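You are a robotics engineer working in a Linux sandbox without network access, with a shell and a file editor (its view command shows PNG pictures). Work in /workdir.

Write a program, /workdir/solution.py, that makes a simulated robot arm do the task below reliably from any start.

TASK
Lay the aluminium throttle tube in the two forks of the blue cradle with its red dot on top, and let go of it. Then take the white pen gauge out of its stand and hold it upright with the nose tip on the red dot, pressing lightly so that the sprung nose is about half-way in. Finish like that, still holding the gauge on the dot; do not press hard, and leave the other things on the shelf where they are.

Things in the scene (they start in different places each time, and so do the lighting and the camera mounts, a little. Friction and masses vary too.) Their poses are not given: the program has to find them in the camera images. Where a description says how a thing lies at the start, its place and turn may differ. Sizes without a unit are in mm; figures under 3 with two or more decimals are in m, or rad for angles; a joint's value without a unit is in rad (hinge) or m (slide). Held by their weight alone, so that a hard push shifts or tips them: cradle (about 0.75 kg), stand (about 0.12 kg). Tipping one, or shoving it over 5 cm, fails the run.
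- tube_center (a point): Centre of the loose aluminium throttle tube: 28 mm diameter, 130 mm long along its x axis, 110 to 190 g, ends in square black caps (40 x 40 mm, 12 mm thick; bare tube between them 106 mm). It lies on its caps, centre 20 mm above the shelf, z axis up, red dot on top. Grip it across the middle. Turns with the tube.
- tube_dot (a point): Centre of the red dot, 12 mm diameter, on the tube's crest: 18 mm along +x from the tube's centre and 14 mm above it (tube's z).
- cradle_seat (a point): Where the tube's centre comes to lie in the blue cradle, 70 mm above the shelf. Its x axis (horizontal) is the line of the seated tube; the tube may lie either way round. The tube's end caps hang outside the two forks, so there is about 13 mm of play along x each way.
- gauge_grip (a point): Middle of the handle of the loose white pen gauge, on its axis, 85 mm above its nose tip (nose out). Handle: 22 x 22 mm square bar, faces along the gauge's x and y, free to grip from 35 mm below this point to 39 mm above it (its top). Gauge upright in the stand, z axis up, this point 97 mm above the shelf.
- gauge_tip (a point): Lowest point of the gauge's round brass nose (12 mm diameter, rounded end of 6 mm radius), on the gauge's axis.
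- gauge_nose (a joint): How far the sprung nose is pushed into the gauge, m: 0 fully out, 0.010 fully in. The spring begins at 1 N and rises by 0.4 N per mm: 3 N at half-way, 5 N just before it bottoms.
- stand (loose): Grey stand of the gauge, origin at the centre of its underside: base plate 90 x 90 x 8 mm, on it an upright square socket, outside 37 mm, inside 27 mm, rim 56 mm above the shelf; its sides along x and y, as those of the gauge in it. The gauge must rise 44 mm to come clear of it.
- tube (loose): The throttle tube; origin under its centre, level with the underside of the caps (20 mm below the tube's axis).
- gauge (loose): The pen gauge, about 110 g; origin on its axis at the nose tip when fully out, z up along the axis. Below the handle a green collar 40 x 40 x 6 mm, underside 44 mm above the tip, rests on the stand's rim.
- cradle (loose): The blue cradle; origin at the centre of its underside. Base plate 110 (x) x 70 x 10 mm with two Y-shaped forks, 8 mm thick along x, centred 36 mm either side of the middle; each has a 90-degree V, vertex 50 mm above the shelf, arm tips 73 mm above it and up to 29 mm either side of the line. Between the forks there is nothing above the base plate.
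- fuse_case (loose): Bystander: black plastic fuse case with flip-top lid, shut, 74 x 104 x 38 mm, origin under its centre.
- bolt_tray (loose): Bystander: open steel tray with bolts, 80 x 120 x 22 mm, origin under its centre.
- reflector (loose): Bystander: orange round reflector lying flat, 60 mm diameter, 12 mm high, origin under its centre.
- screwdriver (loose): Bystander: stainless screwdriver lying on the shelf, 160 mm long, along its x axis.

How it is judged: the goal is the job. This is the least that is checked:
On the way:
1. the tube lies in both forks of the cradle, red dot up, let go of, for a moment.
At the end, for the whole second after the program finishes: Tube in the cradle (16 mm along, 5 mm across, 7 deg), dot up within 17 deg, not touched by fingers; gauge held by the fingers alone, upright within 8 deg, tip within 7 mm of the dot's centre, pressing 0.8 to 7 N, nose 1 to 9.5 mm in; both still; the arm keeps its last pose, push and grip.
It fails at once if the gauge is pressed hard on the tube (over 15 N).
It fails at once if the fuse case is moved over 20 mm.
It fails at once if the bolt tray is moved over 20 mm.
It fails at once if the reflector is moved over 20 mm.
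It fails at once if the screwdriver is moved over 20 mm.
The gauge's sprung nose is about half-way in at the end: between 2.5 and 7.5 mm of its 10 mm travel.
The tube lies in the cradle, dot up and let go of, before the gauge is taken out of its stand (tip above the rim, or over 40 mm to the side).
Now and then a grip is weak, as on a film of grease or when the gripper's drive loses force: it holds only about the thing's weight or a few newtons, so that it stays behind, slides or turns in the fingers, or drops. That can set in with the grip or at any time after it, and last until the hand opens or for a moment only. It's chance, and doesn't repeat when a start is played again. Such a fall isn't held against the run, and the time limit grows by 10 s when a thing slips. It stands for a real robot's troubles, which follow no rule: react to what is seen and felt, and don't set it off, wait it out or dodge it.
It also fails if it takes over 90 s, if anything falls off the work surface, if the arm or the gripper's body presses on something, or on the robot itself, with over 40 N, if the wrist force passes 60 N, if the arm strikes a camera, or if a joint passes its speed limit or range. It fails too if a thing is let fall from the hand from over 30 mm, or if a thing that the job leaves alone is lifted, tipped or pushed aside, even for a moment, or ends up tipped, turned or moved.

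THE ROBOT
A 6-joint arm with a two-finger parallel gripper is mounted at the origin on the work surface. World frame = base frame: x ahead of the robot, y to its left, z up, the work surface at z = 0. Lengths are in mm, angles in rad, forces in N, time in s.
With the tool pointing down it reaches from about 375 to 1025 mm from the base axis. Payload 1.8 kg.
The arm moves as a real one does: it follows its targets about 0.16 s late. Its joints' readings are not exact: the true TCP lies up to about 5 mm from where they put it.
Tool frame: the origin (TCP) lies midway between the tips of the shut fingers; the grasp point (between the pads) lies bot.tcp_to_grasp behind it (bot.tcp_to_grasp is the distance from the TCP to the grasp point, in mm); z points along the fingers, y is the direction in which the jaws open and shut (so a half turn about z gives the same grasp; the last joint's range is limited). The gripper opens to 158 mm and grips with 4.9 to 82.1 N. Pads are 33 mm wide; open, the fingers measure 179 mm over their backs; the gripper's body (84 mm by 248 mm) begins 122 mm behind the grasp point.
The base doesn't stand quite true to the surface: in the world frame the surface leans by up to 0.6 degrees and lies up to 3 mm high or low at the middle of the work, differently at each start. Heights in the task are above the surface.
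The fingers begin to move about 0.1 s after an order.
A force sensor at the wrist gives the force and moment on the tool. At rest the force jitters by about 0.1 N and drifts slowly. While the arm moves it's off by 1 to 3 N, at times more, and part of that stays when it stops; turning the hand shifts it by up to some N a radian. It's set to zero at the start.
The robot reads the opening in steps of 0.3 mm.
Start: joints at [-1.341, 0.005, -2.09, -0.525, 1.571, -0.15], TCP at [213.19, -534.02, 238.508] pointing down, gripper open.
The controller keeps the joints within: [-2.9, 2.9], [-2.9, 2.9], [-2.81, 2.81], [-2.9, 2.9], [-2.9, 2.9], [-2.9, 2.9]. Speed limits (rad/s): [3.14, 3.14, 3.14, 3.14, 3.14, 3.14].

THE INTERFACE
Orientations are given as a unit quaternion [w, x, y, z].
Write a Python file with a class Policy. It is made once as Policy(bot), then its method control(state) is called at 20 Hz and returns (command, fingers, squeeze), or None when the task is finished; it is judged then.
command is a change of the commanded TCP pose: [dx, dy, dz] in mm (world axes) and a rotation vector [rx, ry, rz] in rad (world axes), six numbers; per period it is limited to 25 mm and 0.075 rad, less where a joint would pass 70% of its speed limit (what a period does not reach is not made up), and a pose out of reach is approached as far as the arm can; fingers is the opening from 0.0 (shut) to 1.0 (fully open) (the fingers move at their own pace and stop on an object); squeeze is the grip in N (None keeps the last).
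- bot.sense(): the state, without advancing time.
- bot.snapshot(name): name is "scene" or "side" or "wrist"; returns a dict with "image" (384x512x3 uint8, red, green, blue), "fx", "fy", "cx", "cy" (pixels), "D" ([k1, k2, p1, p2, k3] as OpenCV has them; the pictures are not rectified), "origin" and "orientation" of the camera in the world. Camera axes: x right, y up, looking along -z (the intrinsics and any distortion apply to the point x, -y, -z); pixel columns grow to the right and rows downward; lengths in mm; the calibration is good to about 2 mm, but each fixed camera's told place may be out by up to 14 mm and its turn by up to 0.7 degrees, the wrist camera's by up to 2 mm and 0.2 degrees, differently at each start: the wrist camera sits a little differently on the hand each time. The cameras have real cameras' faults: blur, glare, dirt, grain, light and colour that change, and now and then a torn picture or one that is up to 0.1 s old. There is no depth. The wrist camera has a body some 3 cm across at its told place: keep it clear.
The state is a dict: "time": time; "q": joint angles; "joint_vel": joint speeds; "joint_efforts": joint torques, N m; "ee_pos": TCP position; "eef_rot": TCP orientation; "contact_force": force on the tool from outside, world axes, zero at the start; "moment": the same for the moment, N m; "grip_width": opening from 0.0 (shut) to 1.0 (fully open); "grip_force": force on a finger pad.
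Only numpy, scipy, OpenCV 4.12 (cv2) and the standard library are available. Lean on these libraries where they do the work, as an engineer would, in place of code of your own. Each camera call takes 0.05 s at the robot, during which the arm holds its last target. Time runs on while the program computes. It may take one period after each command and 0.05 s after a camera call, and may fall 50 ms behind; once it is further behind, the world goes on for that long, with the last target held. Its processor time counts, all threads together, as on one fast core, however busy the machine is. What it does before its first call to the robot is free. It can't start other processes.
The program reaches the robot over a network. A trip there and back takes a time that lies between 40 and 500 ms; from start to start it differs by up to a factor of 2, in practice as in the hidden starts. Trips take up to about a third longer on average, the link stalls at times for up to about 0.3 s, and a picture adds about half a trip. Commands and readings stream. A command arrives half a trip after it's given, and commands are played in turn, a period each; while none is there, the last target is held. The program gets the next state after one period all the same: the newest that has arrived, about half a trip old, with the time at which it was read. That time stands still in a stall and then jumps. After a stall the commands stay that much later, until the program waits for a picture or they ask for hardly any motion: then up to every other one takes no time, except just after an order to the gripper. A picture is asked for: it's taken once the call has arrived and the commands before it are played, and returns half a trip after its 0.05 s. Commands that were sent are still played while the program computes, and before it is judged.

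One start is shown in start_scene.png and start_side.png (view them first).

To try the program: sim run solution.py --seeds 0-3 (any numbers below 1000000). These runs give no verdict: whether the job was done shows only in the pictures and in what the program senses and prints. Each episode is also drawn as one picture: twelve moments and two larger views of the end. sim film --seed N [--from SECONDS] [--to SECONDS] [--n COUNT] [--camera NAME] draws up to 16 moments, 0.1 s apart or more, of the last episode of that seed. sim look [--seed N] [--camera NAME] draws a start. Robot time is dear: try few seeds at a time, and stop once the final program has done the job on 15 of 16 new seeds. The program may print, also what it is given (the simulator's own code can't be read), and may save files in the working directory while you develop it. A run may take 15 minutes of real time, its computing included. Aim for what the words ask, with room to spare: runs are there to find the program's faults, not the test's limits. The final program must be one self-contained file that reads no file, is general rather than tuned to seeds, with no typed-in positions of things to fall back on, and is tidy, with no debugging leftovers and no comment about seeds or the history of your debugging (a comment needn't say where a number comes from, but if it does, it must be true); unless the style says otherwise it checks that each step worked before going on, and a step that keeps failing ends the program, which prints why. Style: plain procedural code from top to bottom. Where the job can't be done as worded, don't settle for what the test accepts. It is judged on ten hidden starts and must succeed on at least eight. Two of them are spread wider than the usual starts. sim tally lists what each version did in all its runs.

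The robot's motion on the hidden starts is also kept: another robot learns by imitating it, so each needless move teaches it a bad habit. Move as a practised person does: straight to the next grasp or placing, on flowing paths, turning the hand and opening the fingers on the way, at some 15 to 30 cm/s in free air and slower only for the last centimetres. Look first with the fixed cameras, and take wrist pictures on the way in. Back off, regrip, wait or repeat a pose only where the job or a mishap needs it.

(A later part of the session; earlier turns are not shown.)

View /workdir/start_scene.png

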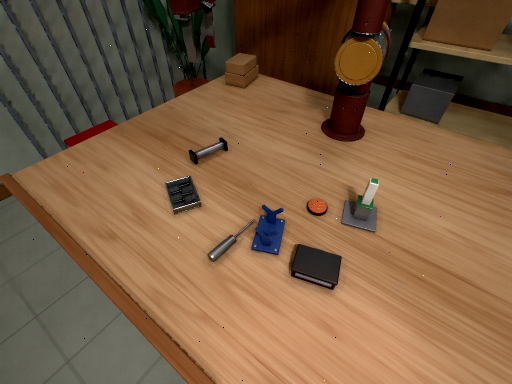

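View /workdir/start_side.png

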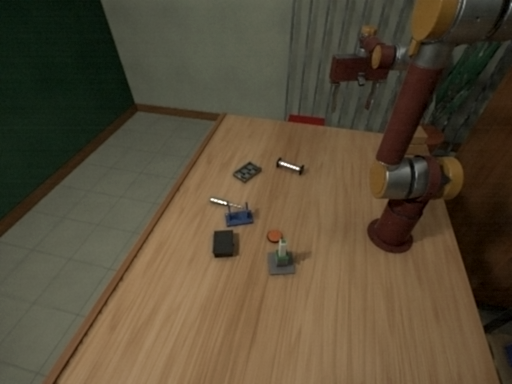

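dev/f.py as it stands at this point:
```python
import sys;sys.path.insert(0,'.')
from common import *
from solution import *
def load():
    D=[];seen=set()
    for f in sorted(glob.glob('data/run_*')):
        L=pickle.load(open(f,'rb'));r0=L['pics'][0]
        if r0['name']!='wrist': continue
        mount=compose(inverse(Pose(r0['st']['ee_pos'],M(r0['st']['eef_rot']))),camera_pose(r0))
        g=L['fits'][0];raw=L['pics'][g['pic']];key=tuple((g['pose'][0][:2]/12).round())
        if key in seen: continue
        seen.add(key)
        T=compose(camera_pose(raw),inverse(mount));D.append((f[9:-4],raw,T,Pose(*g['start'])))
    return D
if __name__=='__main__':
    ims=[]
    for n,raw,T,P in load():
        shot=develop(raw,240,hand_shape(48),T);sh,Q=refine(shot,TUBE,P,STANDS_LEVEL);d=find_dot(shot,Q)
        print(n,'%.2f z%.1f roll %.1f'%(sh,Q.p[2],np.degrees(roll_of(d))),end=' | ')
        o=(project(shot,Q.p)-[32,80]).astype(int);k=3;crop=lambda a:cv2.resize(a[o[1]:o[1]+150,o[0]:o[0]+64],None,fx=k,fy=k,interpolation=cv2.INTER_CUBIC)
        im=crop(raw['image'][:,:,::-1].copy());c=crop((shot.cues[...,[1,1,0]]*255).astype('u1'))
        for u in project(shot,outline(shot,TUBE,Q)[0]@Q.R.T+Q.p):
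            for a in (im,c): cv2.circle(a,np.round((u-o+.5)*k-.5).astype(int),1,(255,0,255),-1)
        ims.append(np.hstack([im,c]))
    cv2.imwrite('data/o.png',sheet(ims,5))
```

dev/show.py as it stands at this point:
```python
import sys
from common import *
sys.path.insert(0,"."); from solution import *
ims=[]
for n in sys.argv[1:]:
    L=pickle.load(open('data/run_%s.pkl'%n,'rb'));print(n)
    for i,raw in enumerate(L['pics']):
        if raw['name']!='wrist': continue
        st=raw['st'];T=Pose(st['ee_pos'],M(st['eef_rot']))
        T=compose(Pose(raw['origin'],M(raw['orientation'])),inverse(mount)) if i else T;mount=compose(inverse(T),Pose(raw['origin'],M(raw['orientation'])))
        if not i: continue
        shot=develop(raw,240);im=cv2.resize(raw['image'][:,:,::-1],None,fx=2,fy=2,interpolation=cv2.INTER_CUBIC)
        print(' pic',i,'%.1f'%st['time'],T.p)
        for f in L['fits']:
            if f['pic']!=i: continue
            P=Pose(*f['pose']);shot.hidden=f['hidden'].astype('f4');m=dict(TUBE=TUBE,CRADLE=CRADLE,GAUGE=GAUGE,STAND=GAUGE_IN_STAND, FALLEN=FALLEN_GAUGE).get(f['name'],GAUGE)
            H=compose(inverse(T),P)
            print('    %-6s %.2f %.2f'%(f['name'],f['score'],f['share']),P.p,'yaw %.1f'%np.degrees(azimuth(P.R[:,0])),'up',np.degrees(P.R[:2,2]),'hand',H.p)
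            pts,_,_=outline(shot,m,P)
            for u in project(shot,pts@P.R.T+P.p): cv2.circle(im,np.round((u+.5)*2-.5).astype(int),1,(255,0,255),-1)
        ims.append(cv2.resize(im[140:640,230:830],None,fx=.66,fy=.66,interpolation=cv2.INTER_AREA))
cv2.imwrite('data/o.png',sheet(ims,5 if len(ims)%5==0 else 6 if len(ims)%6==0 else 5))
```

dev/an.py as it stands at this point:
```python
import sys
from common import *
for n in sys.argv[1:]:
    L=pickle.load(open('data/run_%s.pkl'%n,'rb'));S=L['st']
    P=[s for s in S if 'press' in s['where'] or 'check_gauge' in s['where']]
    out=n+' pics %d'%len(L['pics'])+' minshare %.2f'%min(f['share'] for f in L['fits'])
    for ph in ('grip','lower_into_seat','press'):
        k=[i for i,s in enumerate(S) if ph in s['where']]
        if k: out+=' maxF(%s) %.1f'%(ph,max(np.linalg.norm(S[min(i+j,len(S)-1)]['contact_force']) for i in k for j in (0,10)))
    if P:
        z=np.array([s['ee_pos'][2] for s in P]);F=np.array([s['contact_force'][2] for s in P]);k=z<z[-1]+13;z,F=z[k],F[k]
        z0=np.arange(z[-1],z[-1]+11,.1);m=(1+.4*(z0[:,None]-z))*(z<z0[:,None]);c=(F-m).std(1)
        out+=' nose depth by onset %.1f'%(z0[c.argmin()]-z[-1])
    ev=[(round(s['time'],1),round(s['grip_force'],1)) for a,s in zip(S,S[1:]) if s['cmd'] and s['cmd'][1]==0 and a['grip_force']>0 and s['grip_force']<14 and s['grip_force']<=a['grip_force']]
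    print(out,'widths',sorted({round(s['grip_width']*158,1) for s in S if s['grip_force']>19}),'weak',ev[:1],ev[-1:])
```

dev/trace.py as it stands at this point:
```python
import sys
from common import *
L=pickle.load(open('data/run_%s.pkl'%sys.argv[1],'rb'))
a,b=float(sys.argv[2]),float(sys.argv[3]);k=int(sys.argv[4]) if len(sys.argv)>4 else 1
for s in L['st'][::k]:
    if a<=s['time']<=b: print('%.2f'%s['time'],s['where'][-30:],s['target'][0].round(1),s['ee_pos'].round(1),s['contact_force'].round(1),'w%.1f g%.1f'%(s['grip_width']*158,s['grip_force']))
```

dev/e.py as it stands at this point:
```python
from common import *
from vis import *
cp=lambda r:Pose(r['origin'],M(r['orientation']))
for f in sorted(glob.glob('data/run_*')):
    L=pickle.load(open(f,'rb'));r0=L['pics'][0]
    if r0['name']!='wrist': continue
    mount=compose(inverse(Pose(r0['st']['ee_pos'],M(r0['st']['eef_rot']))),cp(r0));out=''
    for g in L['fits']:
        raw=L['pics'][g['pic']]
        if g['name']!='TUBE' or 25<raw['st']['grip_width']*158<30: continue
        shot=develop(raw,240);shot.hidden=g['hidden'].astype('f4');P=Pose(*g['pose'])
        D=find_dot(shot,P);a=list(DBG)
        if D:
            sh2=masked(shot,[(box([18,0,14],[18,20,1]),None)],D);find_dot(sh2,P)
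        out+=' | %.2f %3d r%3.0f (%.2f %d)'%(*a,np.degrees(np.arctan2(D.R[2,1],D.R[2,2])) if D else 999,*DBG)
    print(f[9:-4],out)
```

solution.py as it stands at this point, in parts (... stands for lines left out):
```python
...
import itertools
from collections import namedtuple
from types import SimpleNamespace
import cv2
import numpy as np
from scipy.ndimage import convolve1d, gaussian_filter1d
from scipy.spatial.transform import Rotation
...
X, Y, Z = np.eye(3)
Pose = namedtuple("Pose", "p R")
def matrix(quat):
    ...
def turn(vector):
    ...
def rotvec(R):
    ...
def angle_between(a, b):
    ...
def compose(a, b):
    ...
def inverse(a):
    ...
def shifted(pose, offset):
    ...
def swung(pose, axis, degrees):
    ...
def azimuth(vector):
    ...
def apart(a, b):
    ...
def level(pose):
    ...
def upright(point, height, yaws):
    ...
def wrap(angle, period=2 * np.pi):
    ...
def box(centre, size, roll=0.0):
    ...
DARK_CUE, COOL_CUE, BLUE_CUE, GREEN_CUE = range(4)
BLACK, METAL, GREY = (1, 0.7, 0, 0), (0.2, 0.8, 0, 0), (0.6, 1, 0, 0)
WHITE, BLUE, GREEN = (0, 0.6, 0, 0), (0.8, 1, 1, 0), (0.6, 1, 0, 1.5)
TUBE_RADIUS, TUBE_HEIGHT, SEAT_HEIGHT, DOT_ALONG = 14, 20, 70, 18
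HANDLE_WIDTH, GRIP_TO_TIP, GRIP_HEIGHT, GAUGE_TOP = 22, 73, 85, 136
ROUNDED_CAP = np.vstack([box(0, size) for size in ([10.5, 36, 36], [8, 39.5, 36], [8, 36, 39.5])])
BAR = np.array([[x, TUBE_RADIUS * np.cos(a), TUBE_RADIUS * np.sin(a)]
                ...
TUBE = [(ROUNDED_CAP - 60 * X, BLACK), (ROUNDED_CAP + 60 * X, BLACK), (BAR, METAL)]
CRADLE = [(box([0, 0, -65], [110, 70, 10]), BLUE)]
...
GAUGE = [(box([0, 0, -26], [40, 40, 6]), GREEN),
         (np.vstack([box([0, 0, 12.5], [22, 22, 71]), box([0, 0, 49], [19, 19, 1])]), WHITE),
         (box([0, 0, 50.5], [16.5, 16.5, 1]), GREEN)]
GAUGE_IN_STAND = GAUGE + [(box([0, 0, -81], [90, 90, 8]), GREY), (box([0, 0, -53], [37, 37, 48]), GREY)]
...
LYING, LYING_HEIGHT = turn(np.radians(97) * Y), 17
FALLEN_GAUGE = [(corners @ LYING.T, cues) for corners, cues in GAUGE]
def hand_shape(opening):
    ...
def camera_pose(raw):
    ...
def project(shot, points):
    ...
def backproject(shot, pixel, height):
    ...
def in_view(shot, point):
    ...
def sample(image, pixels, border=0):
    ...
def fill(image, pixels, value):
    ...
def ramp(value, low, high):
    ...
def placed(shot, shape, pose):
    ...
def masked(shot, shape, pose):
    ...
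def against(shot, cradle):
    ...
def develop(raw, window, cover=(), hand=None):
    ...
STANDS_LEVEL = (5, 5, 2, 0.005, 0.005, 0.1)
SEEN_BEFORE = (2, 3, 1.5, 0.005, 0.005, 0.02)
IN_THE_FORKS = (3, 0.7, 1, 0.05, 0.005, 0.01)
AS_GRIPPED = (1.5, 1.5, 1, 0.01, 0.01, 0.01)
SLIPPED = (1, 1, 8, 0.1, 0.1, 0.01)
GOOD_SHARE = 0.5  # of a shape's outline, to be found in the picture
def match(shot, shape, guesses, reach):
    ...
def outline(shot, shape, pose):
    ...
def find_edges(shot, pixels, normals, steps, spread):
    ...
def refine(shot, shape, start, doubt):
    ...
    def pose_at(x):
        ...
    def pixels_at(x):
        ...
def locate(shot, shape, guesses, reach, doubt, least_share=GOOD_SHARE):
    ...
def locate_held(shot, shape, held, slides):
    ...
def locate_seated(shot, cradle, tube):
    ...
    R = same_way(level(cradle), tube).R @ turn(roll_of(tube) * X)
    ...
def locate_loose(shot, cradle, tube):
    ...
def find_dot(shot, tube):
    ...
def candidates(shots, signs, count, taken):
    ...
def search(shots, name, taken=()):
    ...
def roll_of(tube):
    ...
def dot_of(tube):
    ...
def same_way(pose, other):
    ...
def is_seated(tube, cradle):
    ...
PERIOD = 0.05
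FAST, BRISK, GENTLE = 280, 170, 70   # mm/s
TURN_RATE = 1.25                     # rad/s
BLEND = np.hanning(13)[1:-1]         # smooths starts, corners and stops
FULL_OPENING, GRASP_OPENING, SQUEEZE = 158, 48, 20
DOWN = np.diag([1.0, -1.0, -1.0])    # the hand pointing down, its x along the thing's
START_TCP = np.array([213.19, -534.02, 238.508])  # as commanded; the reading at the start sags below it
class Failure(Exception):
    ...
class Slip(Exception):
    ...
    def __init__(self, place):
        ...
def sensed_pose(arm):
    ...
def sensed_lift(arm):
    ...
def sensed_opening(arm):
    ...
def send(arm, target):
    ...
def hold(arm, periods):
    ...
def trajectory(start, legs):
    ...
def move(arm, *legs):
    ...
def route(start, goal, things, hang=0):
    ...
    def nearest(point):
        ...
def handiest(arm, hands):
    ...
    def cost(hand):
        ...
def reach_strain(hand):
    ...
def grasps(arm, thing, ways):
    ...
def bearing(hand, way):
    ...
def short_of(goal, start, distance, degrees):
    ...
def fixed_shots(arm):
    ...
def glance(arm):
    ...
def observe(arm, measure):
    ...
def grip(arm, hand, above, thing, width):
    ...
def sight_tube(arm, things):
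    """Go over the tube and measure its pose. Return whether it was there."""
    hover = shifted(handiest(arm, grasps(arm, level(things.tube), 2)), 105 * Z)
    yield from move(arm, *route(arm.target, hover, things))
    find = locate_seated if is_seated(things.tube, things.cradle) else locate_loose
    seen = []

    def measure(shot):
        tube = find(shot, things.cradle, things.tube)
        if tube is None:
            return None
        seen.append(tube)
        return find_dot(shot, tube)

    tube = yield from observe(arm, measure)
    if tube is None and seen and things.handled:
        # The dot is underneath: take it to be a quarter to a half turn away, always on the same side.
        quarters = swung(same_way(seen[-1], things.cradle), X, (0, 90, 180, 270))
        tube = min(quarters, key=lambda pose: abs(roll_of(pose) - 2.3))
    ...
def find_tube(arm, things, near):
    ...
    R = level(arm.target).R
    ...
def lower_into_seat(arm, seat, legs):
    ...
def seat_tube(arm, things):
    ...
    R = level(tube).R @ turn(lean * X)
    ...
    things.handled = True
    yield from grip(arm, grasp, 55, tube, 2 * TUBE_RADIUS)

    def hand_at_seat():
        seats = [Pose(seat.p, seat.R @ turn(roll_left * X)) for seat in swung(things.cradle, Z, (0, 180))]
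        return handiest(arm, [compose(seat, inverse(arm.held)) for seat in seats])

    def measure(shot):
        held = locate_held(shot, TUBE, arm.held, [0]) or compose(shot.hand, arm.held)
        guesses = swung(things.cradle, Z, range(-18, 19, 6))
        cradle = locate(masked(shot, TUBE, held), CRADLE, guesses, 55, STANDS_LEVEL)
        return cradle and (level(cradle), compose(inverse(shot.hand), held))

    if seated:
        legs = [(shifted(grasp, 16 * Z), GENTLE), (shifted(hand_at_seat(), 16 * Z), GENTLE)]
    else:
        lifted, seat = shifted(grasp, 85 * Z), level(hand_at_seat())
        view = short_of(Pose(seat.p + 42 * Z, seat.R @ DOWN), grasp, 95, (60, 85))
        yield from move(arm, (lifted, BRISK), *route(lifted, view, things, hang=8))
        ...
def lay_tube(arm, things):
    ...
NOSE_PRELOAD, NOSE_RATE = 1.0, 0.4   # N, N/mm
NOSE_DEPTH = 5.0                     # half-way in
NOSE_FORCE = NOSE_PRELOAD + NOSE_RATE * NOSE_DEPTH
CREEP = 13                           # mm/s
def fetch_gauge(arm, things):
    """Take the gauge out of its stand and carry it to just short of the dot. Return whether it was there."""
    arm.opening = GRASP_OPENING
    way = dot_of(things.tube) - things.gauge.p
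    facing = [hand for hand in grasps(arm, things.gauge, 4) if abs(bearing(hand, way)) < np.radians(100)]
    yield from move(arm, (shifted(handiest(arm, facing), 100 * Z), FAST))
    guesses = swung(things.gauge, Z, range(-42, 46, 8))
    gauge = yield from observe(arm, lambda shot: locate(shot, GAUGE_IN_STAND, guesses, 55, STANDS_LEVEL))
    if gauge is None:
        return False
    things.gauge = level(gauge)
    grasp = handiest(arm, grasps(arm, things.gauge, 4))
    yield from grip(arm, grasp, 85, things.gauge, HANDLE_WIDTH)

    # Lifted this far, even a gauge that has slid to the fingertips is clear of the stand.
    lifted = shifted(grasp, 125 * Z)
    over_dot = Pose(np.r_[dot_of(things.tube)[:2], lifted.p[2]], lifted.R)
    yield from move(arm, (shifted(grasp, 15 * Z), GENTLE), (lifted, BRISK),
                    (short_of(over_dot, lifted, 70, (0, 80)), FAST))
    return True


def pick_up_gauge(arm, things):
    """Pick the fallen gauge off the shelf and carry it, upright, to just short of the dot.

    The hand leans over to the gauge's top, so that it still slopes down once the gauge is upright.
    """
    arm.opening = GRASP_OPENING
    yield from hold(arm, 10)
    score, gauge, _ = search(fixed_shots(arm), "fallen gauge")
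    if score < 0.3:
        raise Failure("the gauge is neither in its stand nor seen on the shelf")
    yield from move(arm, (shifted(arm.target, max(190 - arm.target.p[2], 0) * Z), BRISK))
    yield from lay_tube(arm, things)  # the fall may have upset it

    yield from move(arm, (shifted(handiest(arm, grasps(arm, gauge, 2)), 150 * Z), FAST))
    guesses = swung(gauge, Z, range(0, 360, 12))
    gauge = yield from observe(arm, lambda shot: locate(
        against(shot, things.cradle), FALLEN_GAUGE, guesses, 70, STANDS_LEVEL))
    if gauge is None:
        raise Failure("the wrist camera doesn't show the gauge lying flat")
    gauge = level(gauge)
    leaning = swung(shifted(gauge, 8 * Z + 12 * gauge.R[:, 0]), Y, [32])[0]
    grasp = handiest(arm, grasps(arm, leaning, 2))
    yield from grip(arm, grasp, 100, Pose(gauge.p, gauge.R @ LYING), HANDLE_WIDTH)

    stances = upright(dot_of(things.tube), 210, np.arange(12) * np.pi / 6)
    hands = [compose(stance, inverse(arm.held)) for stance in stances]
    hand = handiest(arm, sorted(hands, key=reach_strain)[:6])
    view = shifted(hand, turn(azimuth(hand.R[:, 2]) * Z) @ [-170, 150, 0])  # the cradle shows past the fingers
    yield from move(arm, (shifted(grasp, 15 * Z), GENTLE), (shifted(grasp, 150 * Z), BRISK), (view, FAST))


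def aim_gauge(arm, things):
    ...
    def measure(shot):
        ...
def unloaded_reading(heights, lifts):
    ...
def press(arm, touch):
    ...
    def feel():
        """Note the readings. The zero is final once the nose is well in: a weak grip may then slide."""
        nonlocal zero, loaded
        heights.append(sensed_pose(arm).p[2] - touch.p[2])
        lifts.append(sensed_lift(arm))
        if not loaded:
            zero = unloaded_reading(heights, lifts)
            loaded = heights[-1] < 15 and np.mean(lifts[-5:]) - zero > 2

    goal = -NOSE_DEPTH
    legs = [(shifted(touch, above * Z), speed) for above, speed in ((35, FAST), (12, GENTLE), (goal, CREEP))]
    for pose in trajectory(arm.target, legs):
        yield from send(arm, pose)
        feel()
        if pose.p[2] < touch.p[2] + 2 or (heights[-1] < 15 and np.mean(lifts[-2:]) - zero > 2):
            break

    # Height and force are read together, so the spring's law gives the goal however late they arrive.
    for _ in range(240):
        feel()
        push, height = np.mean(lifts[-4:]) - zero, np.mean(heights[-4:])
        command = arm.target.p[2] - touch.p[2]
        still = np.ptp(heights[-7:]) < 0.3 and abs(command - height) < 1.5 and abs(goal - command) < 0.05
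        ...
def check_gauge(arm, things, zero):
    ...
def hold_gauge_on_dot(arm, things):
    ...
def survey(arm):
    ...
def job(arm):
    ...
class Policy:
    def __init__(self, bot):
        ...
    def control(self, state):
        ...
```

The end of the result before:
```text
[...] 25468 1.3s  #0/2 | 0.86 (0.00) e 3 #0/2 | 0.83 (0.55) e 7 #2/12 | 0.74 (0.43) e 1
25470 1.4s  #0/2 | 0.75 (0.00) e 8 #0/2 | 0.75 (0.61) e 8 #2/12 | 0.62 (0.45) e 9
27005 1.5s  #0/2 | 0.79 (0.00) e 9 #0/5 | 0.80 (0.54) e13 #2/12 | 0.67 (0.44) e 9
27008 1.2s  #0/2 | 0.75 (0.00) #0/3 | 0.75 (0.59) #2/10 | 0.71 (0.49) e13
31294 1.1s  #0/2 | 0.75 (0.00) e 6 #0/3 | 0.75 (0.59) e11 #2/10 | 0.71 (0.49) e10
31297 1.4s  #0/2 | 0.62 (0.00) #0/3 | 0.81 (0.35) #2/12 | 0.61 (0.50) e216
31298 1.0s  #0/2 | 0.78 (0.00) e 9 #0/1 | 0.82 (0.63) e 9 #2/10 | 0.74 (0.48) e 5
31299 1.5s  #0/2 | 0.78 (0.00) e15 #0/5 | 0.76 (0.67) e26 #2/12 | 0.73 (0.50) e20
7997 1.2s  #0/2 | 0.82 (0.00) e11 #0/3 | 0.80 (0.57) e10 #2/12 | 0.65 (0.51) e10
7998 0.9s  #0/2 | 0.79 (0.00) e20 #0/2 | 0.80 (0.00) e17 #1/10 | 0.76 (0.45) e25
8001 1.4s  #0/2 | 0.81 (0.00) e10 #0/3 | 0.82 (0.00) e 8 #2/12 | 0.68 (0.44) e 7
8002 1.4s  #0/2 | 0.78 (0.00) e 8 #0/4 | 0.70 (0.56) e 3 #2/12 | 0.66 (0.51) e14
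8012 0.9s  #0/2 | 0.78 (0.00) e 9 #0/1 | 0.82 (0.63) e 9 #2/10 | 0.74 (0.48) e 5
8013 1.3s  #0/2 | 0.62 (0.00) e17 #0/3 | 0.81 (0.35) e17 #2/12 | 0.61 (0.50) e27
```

```bash
cd /workdir/dev && cat > k.py <<'E'
from f import *
for n in (13721,13719,13720,10183,8013,8012):
    L=pickle.load(open(f'data/run_{n}.pkl','rb'));r0=L['pics'][0]
    mount=compose(inverse(Pose(r0['st']['ee_pos'],M(r0['st']['eef_rot']))),camera_pose(r0))
    g=[g for g in L['fits'] if g['name']=='STAND'][0];P=Pose(*g['pose'])
    for i,r in enumerate(L['pics']):
        if r['name']!='wrist' or i<g['pic']: continue
        s=develop(r,240,hand_shape(48),compose(camera_pose(r),inverse(mount)))
        if not in_view(s,P.p): continue
        sc,Q=match(s,GAUGE_IN_STAND,swung(P,Z,range(-42,46,8)),55);sh,Q=refine(s,GAUGE_IN_STAND,Q,STANDS_LEVEL)
        print(n,i,i==g['pic'],project(s,P.p).round(),'%.2f %.2f'%(sc,sh),(Q.p-P.p).round(),'gauge only %.2f'%refine(s,GAUGE,Q,SEEN_BEFORE)[0])
E
python3 k.py; cd ..
(cat solution.py dev/tail.py; echo "INJ_WIDTH=22; INJ_AT=27"; cat dev/inject.py) > dev/inj.py; sim run dev/inj.py --seeds 23,25,26 | tee data/last.txt
python3 dev/show.py $(grep -o 'run_[0-9]*' data/last.txt | cut -c5-) | grep -A9 FALLEN;  python3 dev/an.py $(grep -o 'run_[0-9]*' data/last.txt | cut -c5-)
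```

```text
13721 6 True [260. 196.] 0.86 0.97 [-0.  0. -1.] gauge only 0.96
13721 10 False [300.  84.] 0.66 0.48 [-1. -3. -1.] gauge only 0.16
13721 11 False [301.  86.] 0.68 0.48 [-1. -3. -1.] gauge only 0.05
13721 12 False [300.  61.] 0.64 0.46 [-1. -3. -1.] gauge only 0.10
13719 8 True [257. 201.] 0.90 0.97 [-0. -0. -1.] gauge only 0.97
13720 6 True [255. 207.] 0.89 0.92 [-0.  0. -0.] gauge only 0.97
13720 9 False [493. 338.] 0.45 0.09 [ 28. -17.  -0.] gauge only 0.19
13720 10 False [355. 316.] 0.19 0.45 [ 4. 20. -0.] gauge only 0.00
10183 6 True [255. 207.] 0.89 0.92 [-0. -0. -0.] gauge only 0.97
10183 9 False [493. 338.] 0.45 0.04 [ 23. -19.   0.] gauge only 0.12
10183 10 False [314. 337.] 0.46 0.49 [-12.   6.   1.] gauge only 0.00
10183 13 False [114. 385.] 0.01 0.00 [36. 42.  0.] gauge only 0.00
8013 6 True [271. 208.] 0.87 1.00 [-0.  0. -0.] gauge only 0.93
8013 10 False [239. 385.] 0.12 0.00 [ 41. -11.  -0.] gauge only 0.00
8012 6 True [255. 207.] 0.89 0.95 [-0.  0. -0.] gauge only 0.97
8012 9 False [493. 338.] 0.46 0.07 [ 23. -19.   0.] gauge only 0.14
8012 10 False [306. 354.] 0.43 0.04 [ 7. 24. -0.] gauge only 0.00
seed 23: ran (36.56 s, 1.87 s of it while the program computed)
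  peaks (forces smoothed over 0.04 s; joint_speed as a share of its limit): {'wrist_N': 15.05, 'joint_speed': 0.52}
  printed:
    inject at 19.7167 [555.  320.7 197.6]
    The gauge has slipped; taking it again.
    Stopped: the wrist camera doesn't show the seated tube's dot and the gauge in the hand.
    /workdir/data/run_17333.pkl
seed 25: ran (41.85 s, 1.71 s of it while the program computed)
  peaks (forces smoothed over 0.04 s; joint_speed as a share of its limit): {'wrist_N': 13.44, 'joint_speed': 0.53}
  printed:
    inject at 20.6667 [505.6 220.6 197.3]
    The gauge has slipped; taking it again.
    Gauge 0.9 mm from the dot, 0.1 deg from upright, pressing 3.2 N; dot 5 deg from the top.
    Done.
    /workdir/data/run_17334.pkl
seed 26: ran (50.83 s, 2.13 s of it while the program computed)
  peaks (forces smoothed over 0.04 s; joint_speed as a share of its limit): {'wrist_N': 17.76, 'joint_speed': 0.48}
  printed:
    inject at 19.3833 [ 389.9 -179.5  198.4]
    The gauge has slipped; taking it again.
    Stopped: the gauge's nose doesn't take up a steady light force.
    /workdir/data/run_17337.pkl
seed 23 drawn, picture: /workdir/pics/film_63_23.png
seed 25 drawn, picture: /workdir/pics/film_63_25.png
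seed 26 drawn, picture: /workdir/pics/film_63_26.png
3 run
    FALLEN 0.71 0.90 [572.84 186.25  16.96] yaw -77.2 up [ 0.   -0.02] hand [ -3.11  -3.73 136.09]
 pic 11 32.5 [716.94 222.11 214.92]
    GAUGE  0.53 0.75 [714.59 223.41 208.86] yaw -60.0 up [ 0.32 -0.74] hand [-6.45  1.39  0.55]
    GAUGE  0.52 0.74 [715.26 222.4  207.54] yaw -60.0 up [ 0.66 -1.34] hand [-7.12  1.32  2.21]
    CRADLE 0.34 0.00 [650.53   9.31  71.31] yaw 157.8 up [0. 0.] hand [-63.75 164.03 198.36]
 pic 12 33.5 [718.63 221.42 216.  ]
    GAUGE  0.52 0.65 [716.01 222.45 209.95] yaw -60.0 up [ 0.1 -0.1] hand [-6.4   1.75  0.56]
    GAUGE  0.51 0.69 [716.64 221.45 208.73] yaw -60.0 up [ 0.37 -0.69] hand [-7.01  1.7   2.15]
    CRADLE 0.31 0.00 [650.54   9.31  71.31] yaw 157.8 up [0. 0.] hand [-67.92 164.97 196.81]
 pic 13 34.9 [713.55 230.38 205.81]
--
    FALLEN 0.78 0.93 [552.68 115.02  17.06] yaw -71.1 up [ 0.01 -0.01] hand [ -5.75   0.74 138.34]
 pic 11 34.0 [751.71  71.59 212.19]
    GAUGE  0.54 0.89 [752.5   71.73 205.93] yaw -90.3 up [ 0.3 -0.9] hand [-5.69 -0.83  2.61]
    GAUGE  0.53 0.89 [752.47  72.51 206.68] yaw -90.3 up [ 0.39 -0.54] hand [-5.35 -0.78  1.58]
    CRADLE 0.57 1.00 [ 584.41 -101.86   68.69] yaw -7.2 up [-0.04  0.02] hand [-53.63 165.34 220.12]
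    TUBE   0.56 0.64 [ 586.64 -102.06   68.6 ] yaw -7.3 up [0.08 0.49] hand [-53.61 163.11 220.33]
 pic 12 39.7 [ 605.52 -103.66  155.31]
    GAUGE  0.59 0.97 [ 606.32 -104.2   148.73] yaw -90.3 up [-0.05  0.02] hand [-5.74 -0.81  3.27]
    GAUGE  0.59 0.94 [ 606.24 -103.7   149.22] yaw -90.3 up [0.08 0.24] hand [-5.51 -0.72  2.61]
17337
--
    FALLEN 0.50 0.92 [441.09 -58.46  16.7 ] yaw 86.6 up [-0.    0.01] hand [-27.25 -22.59 136.89]
 pic 11 32.4 [ 455.66 -163.12  212.67]
    GAUGE  0.54 0.97 [ 455.48 -163.86  206.12] yaw 118.6 up [3.54 3.61] hand [-6.11  0.03  2.47]
    GAUGE  0.54 0.95 [ 455.69 -164.23  206.71] yaw 118.6 up [3.84 3.17] hand [-5.78 -0.01  1.82]
    CRADLE 0.41 0.00 [472.97  45.2   67.46] yaw 12.2 up [0. 0.] hand [-41.57 126.05 217.19]
 pic 12 33.3 [ 460.47 -160.15  215.4 ]
    GAUGE  0.54 0.98 [ 460.33 -160.85  208.88] yaw 118.7 up [3.46 3.41] hand [-6.08  0.06  2.45]
    GAUGE  0.53 0.98 [ 460.55 -161.24  209.43] yaw 118.6 up [3.75 2.98] hand [-5.79  0.03  1.8 ]
    CRADLE 0.33 0.00 [472.3   47.35  67.46] yaw 12.2 up [0. 0.] hand [-44.46 120.94 220.18]
 pic 13 34.8 [ 464.65 -168.34  205.59]
17333 pics 14 minshare 0.00 maxF(grip) 4.2 maxF(lower_into_seat) 15.4 widths [22.0, 27.7] weak [(20.2, 0.0)] [(20.2, 0.0)]
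17334 pics 13 minshare 0.64 maxF(grip) 3.4 maxF(lower_into_seat) 14.1 maxF(press) 4.3 nose depth by onset 5.5 widths [22.0, 27.7] weak [(21.1, 0.0)] [(21.1, 0.0)]
17337 pics 14 minshare 0.00 maxF(grip) 4.8 maxF(lower_into_seat) 18.0 maxF(press) 4.6 nose depth by onset 1.4 widths [22.0, 27.7] weak [(19.8, 0.0)] [(28.7, 1.1)]
```

```bash
cd /workdir && python3 dev/show.py 17337 | tail -14; python3 dev/trace.py 17337 35 51 6; python3 - <<'E'
import pickle,cv2,numpy as np
ims=[]
for n in (17333,17337):
    L=pickle.load(open(f'data/run_{n}.pkl','rb'));ims.append(np.hstack([p['image'][:,:,::-1] for p in L['pics'][-4:]]));print([s['q'].round(2) if hasattr(s['q'],'round') else s['q'] for s in L['st'][-1:]])
cv2.imwrite('data/o.png',np.vstack(ims))
E
```

View /workdir/data/o.png

View /workdir/pics/film_63_26.png

```text
    FALLEN 0.50 0.92 [441.09 -58.46  16.7 ] yaw 86.6 up [-0.    0.01] hand [-27.25 -22.59 136.89]
 pic 11 32.4 [ 455.66 -163.12  212.67]
    GAUGE  0.54 0.97 [ 455.48 -163.86  206.12] yaw 118.6 up [3.54 3.61] hand [-6.11  0.03  2.47]
    GAUGE  0.54 0.95 [ 455.69 -164.23  206.71] yaw 118.6 up [3.84 3.17] hand [-5.78 -0.01  1.82]
    CRADLE 0.41 0.00 [472.97  45.2   67.46] yaw 12.2 up [0. 0.] hand [-41.57 126.05 217.19]
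 pic 12 33.3 [ 460.47 -160.15  215.4 ]
    GAUGE  0.54 0.98 [ 460.33 -160.85  208.88] yaw 118.7 up [3.46 3.41] hand [-6.08  0.06  2.45]
    GAUGE  0.53 0.98 [ 460.55 -161.24  209.43] yaw 118.6 up [3.75 2.98] hand [-5.79  0.03  1.8 ]
    CRADLE 0.33 0.00 [472.3   47.35  67.46] yaw 12.2 up [0. 0.] hand [-44.46 120.94 220.18]
 pic 13 34.8 [ 464.65 -168.34  205.59]
    GAUGE  0.54 0.95 [ 464.43 -169.07  199.05] yaw 118.8 up [3.65 3.43] hand [-6.11  0.    2.46]
    GAUGE  0.53 0.94 [ 464.65 -169.42  199.59] yaw 118.7 up [3.91 3.01] hand [-5.81 -0.02  1.85]
    CRADLE 0.46 0.77 [474.39  41.69  67.12] yaw 11.6 up [-0.01  0.02] hand [-34.68 120.23 218.46]
    TUBE   0.55 0.71 [479.87  42.91  67.57] yaw 11.5 up [0.01 0.08] hand [-34.58 125.56 216.67]
35.48 hold_gauge_on_dot/press [ 461.7 -161.9  201. ] [ 464.8 -170.8  205.6] [-0.7  0.6 -1.1] w22.0 g19.9
35.77 hold_gauge_on_dot/press [474.9 -92.  192.7] [ 464.9 -170.9  205.5] [-0.7  0.6 -1.2] w22.0 g19.9
36.01 hold_gauge_on_dot/press [490.3 -10.7 182.8] [ 468.2 -153.6  200.9] [-0.9 -0.2 -1.5] w22.0 g19.9
36.36 hold_gauge_on_dot/press [498.4  32.4 167.7] [484.6 -66.1 192.7] [-0.9  0.6 -1.9] w22.0 g19.9
36.67 hold_gauge_on_dot/press [498.6  33.6 153.7] [498.7   8.6 182.6] [-0.3  2.3 -1.3] w22.0 g19.9
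36.98 hold_gauge_on_dot/press [498.6  33.6 149.3] [505.2  35.  168.1] [-0.5  0.6 -0.7] w22.0 g19.9
37.25 hold_gauge_on_dot/press [498.6  33.6 146.7] [504.3  35.8 156.6] [-0.9 -0.1  1. ] w22.0 g20.0
37.58 hold_gauge_on_dot/press [498.6  33.6 150.6] [504.3  36.1 151.6] [-0.9 -1.9  3.1] w22.0 g20.0
37.86 hold_gauge_on_dot/press [498.6  33.6 154.5] [504.2  36.4 150.1] [-0.6 -2.8  3.4] w22.0 g20.0
38.17 hold_gauge_on_dot/press [498.6  33.6 154.7] [503.6  37.9 151.9] [ 0.9 -2.   2.3] w22.0 g20.0
38.47 hold_gauge_on_dot/press [498.6  33.6 154.7] [503.2  37.7 156.9] [-0.8 -0.3  0.8] w22.0 g20.0
38.77 hold_gauge_on_dot/press [498.6  33.6 154.7] [503.9  37.3 157.6] [-0.7  0.1  0.4] w22.0 g19.9
39.05 hold_gauge_on_dot/press [498.6  33.6 154.7] [504.   37.2 157.8] [-0.7  0.4  0.3] w22.0 g19.9
39.38 hold_gauge_on_dot/press [498.6  33.6 154.3] [504.   37.1 157.8] [-0.6  0.4  0.1] w22.0 g19.9
39.62 hold_gauge_on_dot/press [498.6  33.6 154.3] [504.   37.1 157.8] [-0.6  0.4  0.1] w22.0 g19.9
39.96 hold_gauge_on_dot/press [498.6  33.6 154.3] [504.   37.1 157.8] [-0.4  0.5  0.2] w22.0 g19.9
40.20 hold_gauge_on_dot/press [498.6  33.6 154.3] [504.   37.1 157.8] [-0.5  0.4  0.1] w22.0 g19.9
40.58 hold_gauge_on_dot/press [498.6  33.6 154.3] [504.   37.1 157.8] [-0.5  0.5  0.2] w22.0 g19.9
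40.82 hold_gauge_on_dot/press [498.6  33.6 154.3] [504.   37.1 157.8] [-0.5  0.4  0.2] w22.0 g19.9
41.14 hold_gauge_on_dot/press [498.6  33.6 154.3] [504.   37.1 157.8] [-0.6  0.5  0.2] w22.0 g19.9
41.46 hold_gauge_on_dot/press [498.6  33.6 154.3] [504.   37.1 157.8] [-0.5  0.5  0.2] w22.0 g19.9
41.73 hold_gauge_on_dot/press [498.6  33.6 154.3] [504.   37.1 157.8] [-0.4  0.4  0.2] w22.0 g19.9
42.05 hold_gauge_on_dot/press [498.6  33.6 154.3] [504.   37.1 157.8] [-0.5  0.5  0.2] w22.0 g19.9
42.35 hold_gauge_on_dot/press [498.6  33.6 154.3] [504.   37.1 157.8] [-0.5  0.4  0.3] w22.0 g19.9
42.67 hold_gauge_on_dot/press [498.6  33.6 154.3] [504.   37.1 157.8] [-0.5  0.4  0.2] w22.0 g19.9
42.93 hold_gauge_on_dot/press [498.6  33.6 154.3] [504.   37.1 157.8] [-0.5  0.4  0.2] w22.0 g19.9
43.25 hold_gauge_on_dot/press [498.6  33.6 154.3] [504.   37.1 157.8] [-0.6  0.3  0.2] w22.0 g19.9
43.58 hold_gauge_on_dot/press [498.6  33.6 154.3] [504.   37.1 157.8] [-0.5  0.4  0.2] w22.0 g19.9
43.87 hold_gauge_on_dot/press [498.6  33.6 154.3] [504.   37.1 157.8] [-0.5  0.4  0.3] w22.0 g19.9
44.15 hold_gauge_on_dot/press [498.6  33.6 154.3] [504.   37.1 157.8] [-0.5  0.4  0.3] w22.0 g19.9
44.48 hold_gauge_on_dot/press [498.6  33.6 154.3] [504.   37.1 157.8] [-0.5  0.4  0.1] w22.0 g19.9
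44.72 hold_gauge_on_dot/press [498.6  33.6 154.3] [504.   37.1 157.8] [-0.5  0.4  0.2] w22.0 g19.9
45.08 hold_gauge_on_dot/press [498.6  33.6 154.3] [504.   37.1 157.8] [-0.5  0.5  0.3] w22.0 g19.9
45.36 hold_gauge_on_dot/press [498.6  33.6 154.3] [504.   37.1 157.8] [-0.5  0.5  0.3] w22.0 g19.9
45.67 hold_gauge_on_dot/press [498.6  33.6 154.3] [504.   37.1 157.8] [-0.6  0.4  0.2] w22.0 g19.9
45.96 hold_gauge_on_dot/press [498.6  33.6 154.3] [504.   37.1 157.8] [-0.6  0.4  0.2] w22.0 g19.9
46.27 hold_gauge_on_dot/press [498.6  33.6 154.3] [504.   37.1 157.8] [-0.6  0.4  0.2] w22.0 g19.9
46.54 hold_gauge_on_dot/press [498.6  33.6 154.3] [504.   37.1 157.8] [-0.6  0.4  0.2] w22.0 g19.9
46.87 hold_gauge_on_dot/press [498.6  33.6 154.3] [504.   37.1 157.8] [-0.5  0.4  0.2] w22.0 g19.9
47.10 hold_gauge_on_dot/press [498.6  33.6 154.3] [504.   37.1 157.8] [-0.6  0.5  0.3] w22.0 g19.9
47.47 hold_gauge_on_dot/press [498.6  33.6 154.3] [504.   37.1 157.8] [-0.5  0.5  0.2] w22.0 g19.9
47.77 hold_gauge_on_dot/press [498.6  33.6 154.3] [504.   37.1 157.8] [-0.5  0.5  0.2] w22.0 g19.9
48.07 hold_gauge_on_dot/press [498.6  33.6 154.3] [504.   37.1 157.8] [-0.6  0.5  0.2] w22.0 g19.9
48.30 hold_gauge_on_dot/press [498.6  33.6 154.3] [504.   37.1 157.8] [-0.5  0.6  0.2] w22.0 g19.9
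48.67 hold_gauge_on_dot/press [498.6  33.6 154.3] [504.   37.1 157.8] [-0.5  0.5  0.3] w22.0 g19.9
48.94 hold_gauge_on_dot/press [498.6  33.6 154.3] [504.   37.1 157.8] [-0.5  0.4  0.2] w22.0 g19.9
49.27  [498.6  33.6 154.3] [504.   37.1 157.8] [-0.6  0.5  0.3] w22.0 g19.9
[array([ 0.56,  0.61, -1.81, -0.77,  0.44,  1.66])]
[array([-0.44,  0.49, -1.68,  0.44,  2.13, -2.84])]
```

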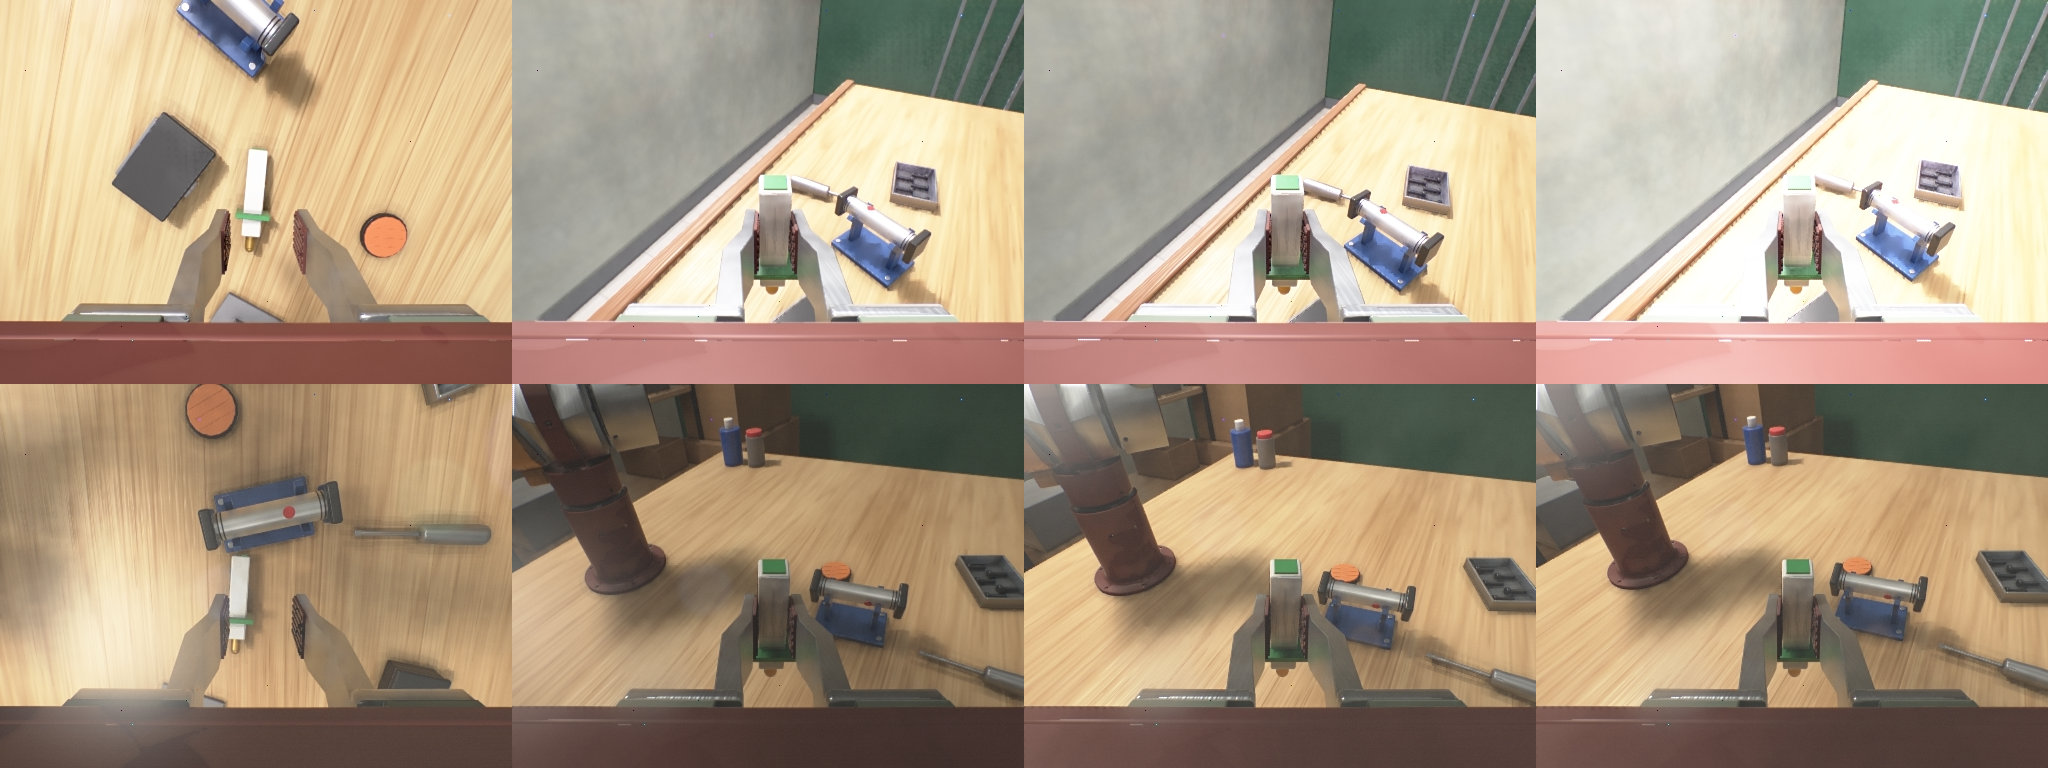

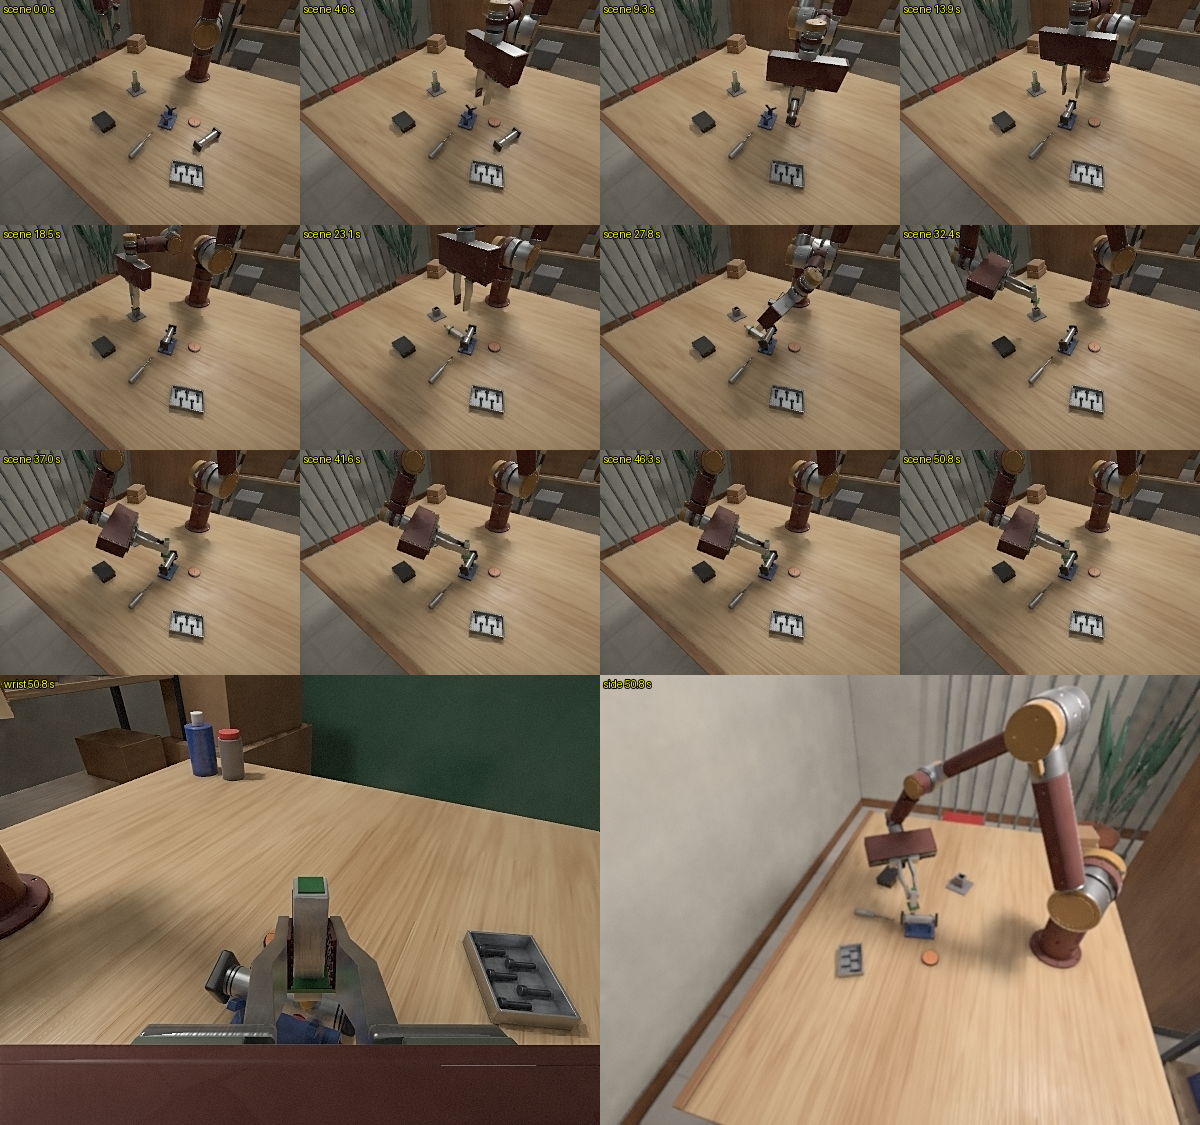

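```bash
cd /workdir && python3 - <<'E'
s=open('solution.py').read()
def rep(a,b):
    global s
    assert s.count(a)==1,a
    s=s.replace(a,b)
rep("swung(shifted(gauge, 8 * Z + 12 * gauge.R[:, 0]), Y, [32])","swung(shifted(gauge, 5 * Z + 5 * gauge.R[:, 0]), Y, [24])")
rep('''    view = shifted(hand, turn(azimuth(hand.R[:, 2]) * Z) @ [-170, 150, 0])  # the cradle shows past the fingers
''','''    heading = turn(azimuth(hand.R[:, 2]) * Z)
    # From here, and dipped, the camera sees the cradle past the fingers.
    view = Pose(hand.p + heading @ [-180, 130, 0], turn(np.radians(28) * heading[:, 1]) @ hand.R)
''')
rep("carry it, upright, to just short of the dot","carry it, nose down, to just short of the dot")
rep('''        command = arm.target.p[2] - touch.p[2]
''','''        if np.ptp(heights[-25:]) < 0.3:
            arm.target = sensed_pose(arm)  # long at rest: the controller may have cut commands short
        command = arm.target.p[2] - touch.p[2]
''')
open('solution.py','w').write(s)
E
grep -n "def press" -A48 solution.py | tail -28
```

```text
866-    # Height and force are read together, so the spring's law gives the goal however late they arrive.
867-    for _ in range(240):
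868-        feel()
869-        push, height = np.mean(lifts[-4:]) - zero, np.mean(heights[-4:])
870-        if np.ptp(heights[-25:]) < 0.3:
871-            arm.target = sensed_pose(arm)  # long at rest: the controller may have cut commands short
872-        command = arm.target.p[2] - touch.p[2]
873-        still = np.ptp(heights[-7:]) < 0.3 and abs(command - height) < 1.5 and abs(goal - command) < 0.05
874-        if still and abs(push - NOSE_FORCE) < 0.3:
875-            return zero
876-        if push > 1.4:
877-            estimate = height + (push - NOSE_FORCE) / NOSE_RATE
878-            if still:
879-                goal += estimate - height
880-            elif abs(estimate - goal) > 1.2:
881-                goal = estimate
882-        else:
883-            goal = min(goal, height - NOSE_DEPTH + 1.5)
884-        if goal < -30:
885-            break
886-        step = np.clip(goal - command, -CREEP * PERIOD, CREEP * PERIOD)
887-        yield from send(arm, shifted(arm.target, step * Z))
888-    raise Failure("the gauge's nose doesn't take up a steady light force")
889-
890-
891-def check_gauge(arm, things, zero):
892-    """Whether the gauge is seen upright on the dot and still presses as it should."""
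893-    for _ in range(2):
```

```bash
cd /workdir && python3 - <<'E'
s=open('solution.py').read()
def rep(a,b):
    global s
    assert s.count(a)==1,a
    s=s.replace(a,b)
rep('''        if np.ptp(heights[-25:]) < 0.3:
            arm.target = sensed_pose(arm)  # long at rest: the controller may have cut commands short
''','''        if idle > 30:
            arm.target, idle = sensed_pose(arm), 0  # not arriving: the controller has cut commands short
''')
rep('''however late they arrive.
''','''however late they arrive.
    idle = 0
''')
rep('''        yield from send(arm, shifted(arm.target, step * Z))
''','''        idle = idle + 1 if abs(step) < 0.01 else 0
        yield from send(arm, shifted(arm.target, step * Z))
''')
rep('''    gauge = yield from observe(arm, lambda shot: locate(shot, GAUGE_IN_STAND, guesses, 55, STANDS_LEVEL))
''','''
    def measure(shot):
        gauge = locate(shot, GAUGE_IN_STAND, guesses, 55, STANDS_LEVEL)
        return gauge if gauge and refine(shot, GAUGE, gauge, SEEN_BEFORE)[0] > 0.35 else None  # or it's empty

    gauge = yield from observe(arm, measure)
''')
open('solution.py','w').write(s)
E
cd dev; python3 - <<'E'
from f import *
o=[]
for f in sorted(glob.glob('data/run_*')):
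    L=pickle.load(open(f,'rb'));r0=L['pics'][0]
    G=[g for g in L['fits'] if g['name']=='STAND']
    if r0['name']!='wrist' or not G: continue
    mount=compose(inverse(Pose(r0['st']['ee_pos'],M(r0['st']['eef_rot']))),camera_pose(r0))
    g=G[0];r=L['pics'][g['pic']];s=develop(r,240,hand_shape(48),compose(camera_pose(r),inverse(mount)))
    o.append(round(refine(s,GAUGE,Pose(*g['pose']),SEEN_BEFORE)[0],2))
print(sorted(map(float,o)))
E
cd ..; (cat solution.py dev/tail.py; echo "INJ_WIDTH=22; INJ_AT=27"; cat dev/inject.py) > dev/inj.py; sim run dev/inj.py --seeds 23,26,27 | tee data/last.txt
python3 dev/show.py $(grep -o 'run_[0-9]*' data/last.txt | cut -c5-) | grep -A9 FALLEN;  python3 dev/an.py $(grep -o 'run_[0-9]*' data/last.txt | cut -c5-)
```

```text
[0.12, 0.13, 0.14, 0.22, 0.66, 0.89, 0.89, 0.92, 0.93, 0.93, 0.94, 0.94, 0.95, 0.95, 0.95, 0.95, 0.95, 0.96, 0.96, 0.96, 0.96, 0.96, 0.97, 0.97, 0.97, 0.97, 0.97, 0.97, 0.97, 0.97, 0.97, 0.97, 0.98, 0.98, 0.98, 0.98, 0.98, 0.98, 0.98]
seed 23: stopped at 28.96 s: the force at the wrist passed 60 N (28.96 s, 1.29 s of it while the program computed)
  peaks (forces smoothed over 0.04 s; joint_speed as a share of its limit): {'wrist_N': 60.73, 'joint_speed': 0.51}
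  printed:
    inject at 19.8583 [555.1 320.7 197.5]
    The gauge has slipped; taking it again.
seed 26: ran (53.73 s, 2.33 s of it while the program computed)
  peaks (forces smoothed over 0.04 s; joint_speed as a share of its limit): {'wrist_N': 21.22, 'joint_speed': 0.5}
  printed:
    inject at 19.4583 [ 390.2 -179.6  198.3]
    The gauge has slipped; taking it again.
    Gauge 4.9 mm from the dot, 1.7 deg from upright, pressing 3.0 N; dot 1 deg from the top.
    Gauge 4.7 mm from the dot, 1.7 deg from upright, pressing 3.1 N; dot 0 deg from the top.
    Gauge 4.7 mm from the dot, 1.7 deg from upright, pressing 2.8 N; dot 0 deg from the top.
    Stopped: the gauge doesn't stay upright on the dot.
    /workdir/data/run_20823.pkl
seed 27: ran (36.75 s, 2.42 s of it while the program computed)
  peaks (forces smoothed over 0.04 s; joint_speed as a share of its limit): {'wrist_N': 22.61, 'joint_speed': 0.55}
  printed:
    inject at 18.3583 [588.3 226.3 198.8]
    The gauge has slipped; taking it again.
    Stopped: the wrist camera doesn't show the seated tube's dot and the gauge in the hand.
    /workdir/data/run_20825.pkl
seed 23 drawn, picture: /workdir/pics/film_66_23.png
seed 26 drawn, picture: /workdir/pics/film_66_26.png
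seed 27 drawn, picture: /workdir/pics/film_66_27.png
3 run
    FALLEN 0.54 0.88 [428.59 -57.52  16.87] yaw 48.6 up [-0.02  0.01] hand [-23.36  -2.16 136.66]
 pic 11 31.9 [ 463.81 -172.71  208.86]
    GAUGE  0.43 0.86 [ 465.71 -176.65  209.77] yaw 120.1 up [-12.92  23.6 ] hand [-2.45 -0.32 -3.71]
    GAUGE  0.42 0.78 [ 467.55 -179.47  211.74] yaw 120.9 up [-25.8   45.95] hand [-3.46 -0.15 -7.48]
    CRADLE 0.69 0.97 [475.89  40.12  68.26] yaw 12.1 up [-0.01 -0.03] hand [ 28.67 117.63 224.84]
    TUBE   0.41 0.73 [477.63  40.12  67.95] yaw 12.1 up [-0.04  0.13] hand [ 27.85 119.14 224.44]
 pic 12 36.3 [496.45  53.64 150.71]
    GAUGE  0.52 0.99 [498.08  50.09 149.33] yaw 119.4 up [0.87 1.43] hand [-2.54 -0.31 -3.25]
    GAUGE  0.52 0.98 [498.02  49.75 149.6 ] yaw 119.4 up [1.3  1.25] hand [-2.37 -0.53 -3.59]
 pic 13 38.8 [ 469.38 -165.34  210.8 ]
--
    FALLEN 0.66 0.54 [575.94 173.73  17.05] yaw 58.7 up [ 0. -0.] hand [  5.35  -6.43 138.88]
 pic 12 32.1 [ 386.01 -130.26  213.  ]
    GAUGE  0.40 0.26 [ 381.51 -136.15  214.73] yaw 90.0 up [-0.02 27.6 ] hand [-3.01 -4.5  -5.34]
    GAUGE  0.48 0.42 [ 383.52 -140.62  214.92] yaw 90.0 up [ 0.62 56.04] hand [-6.08 -2.5  -8.6 ]
 pic 13 33.2 [ 386.87 -129.55  210.99]
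    GAUGE  0.39 0.26 [ 382.21 -135.51  212.63] yaw 89.9 up [ 0.07 26.91] hand [-3.05 -4.67 -5.38]
    GAUGE  0.47 0.42 [ 384.37 -139.98  212.76] yaw 90.1 up [ 0.61 55.86] hand [-6.13 -2.5  -8.63]
 pic 14 34.9 [ 386.38 -146.01  205.38]
    GAUGE  0.39 0.26 [ 381.82 -151.97  206.98] yaw 90.0 up [ 0.15 26.74] hand [-3.07 -4.56 -5.35]
    GAUGE  0.48 0.42 [ 383.88 -156.46  207.11] yaw 90.5 up [ 0.7 55.8] hand [-6.13 -2.5  -8.63]
20823 pics 17 minshare 0.70 maxF(grip) 5.0 maxF(lower_into_seat) 20.3 maxF(press) 3.0 nose depth by onset 4.7 widths [22.0, 27.7] weak [(19.9, 0.0)] [(19.9, 0.0)]
20825 pics 15 minshare 0.00 maxF(grip) 5.0 maxF(lower_into_seat) 21.7 widths [22.0, 27.7] weak [(18.9, 0.0)] [(18.9, 0.0)]
```

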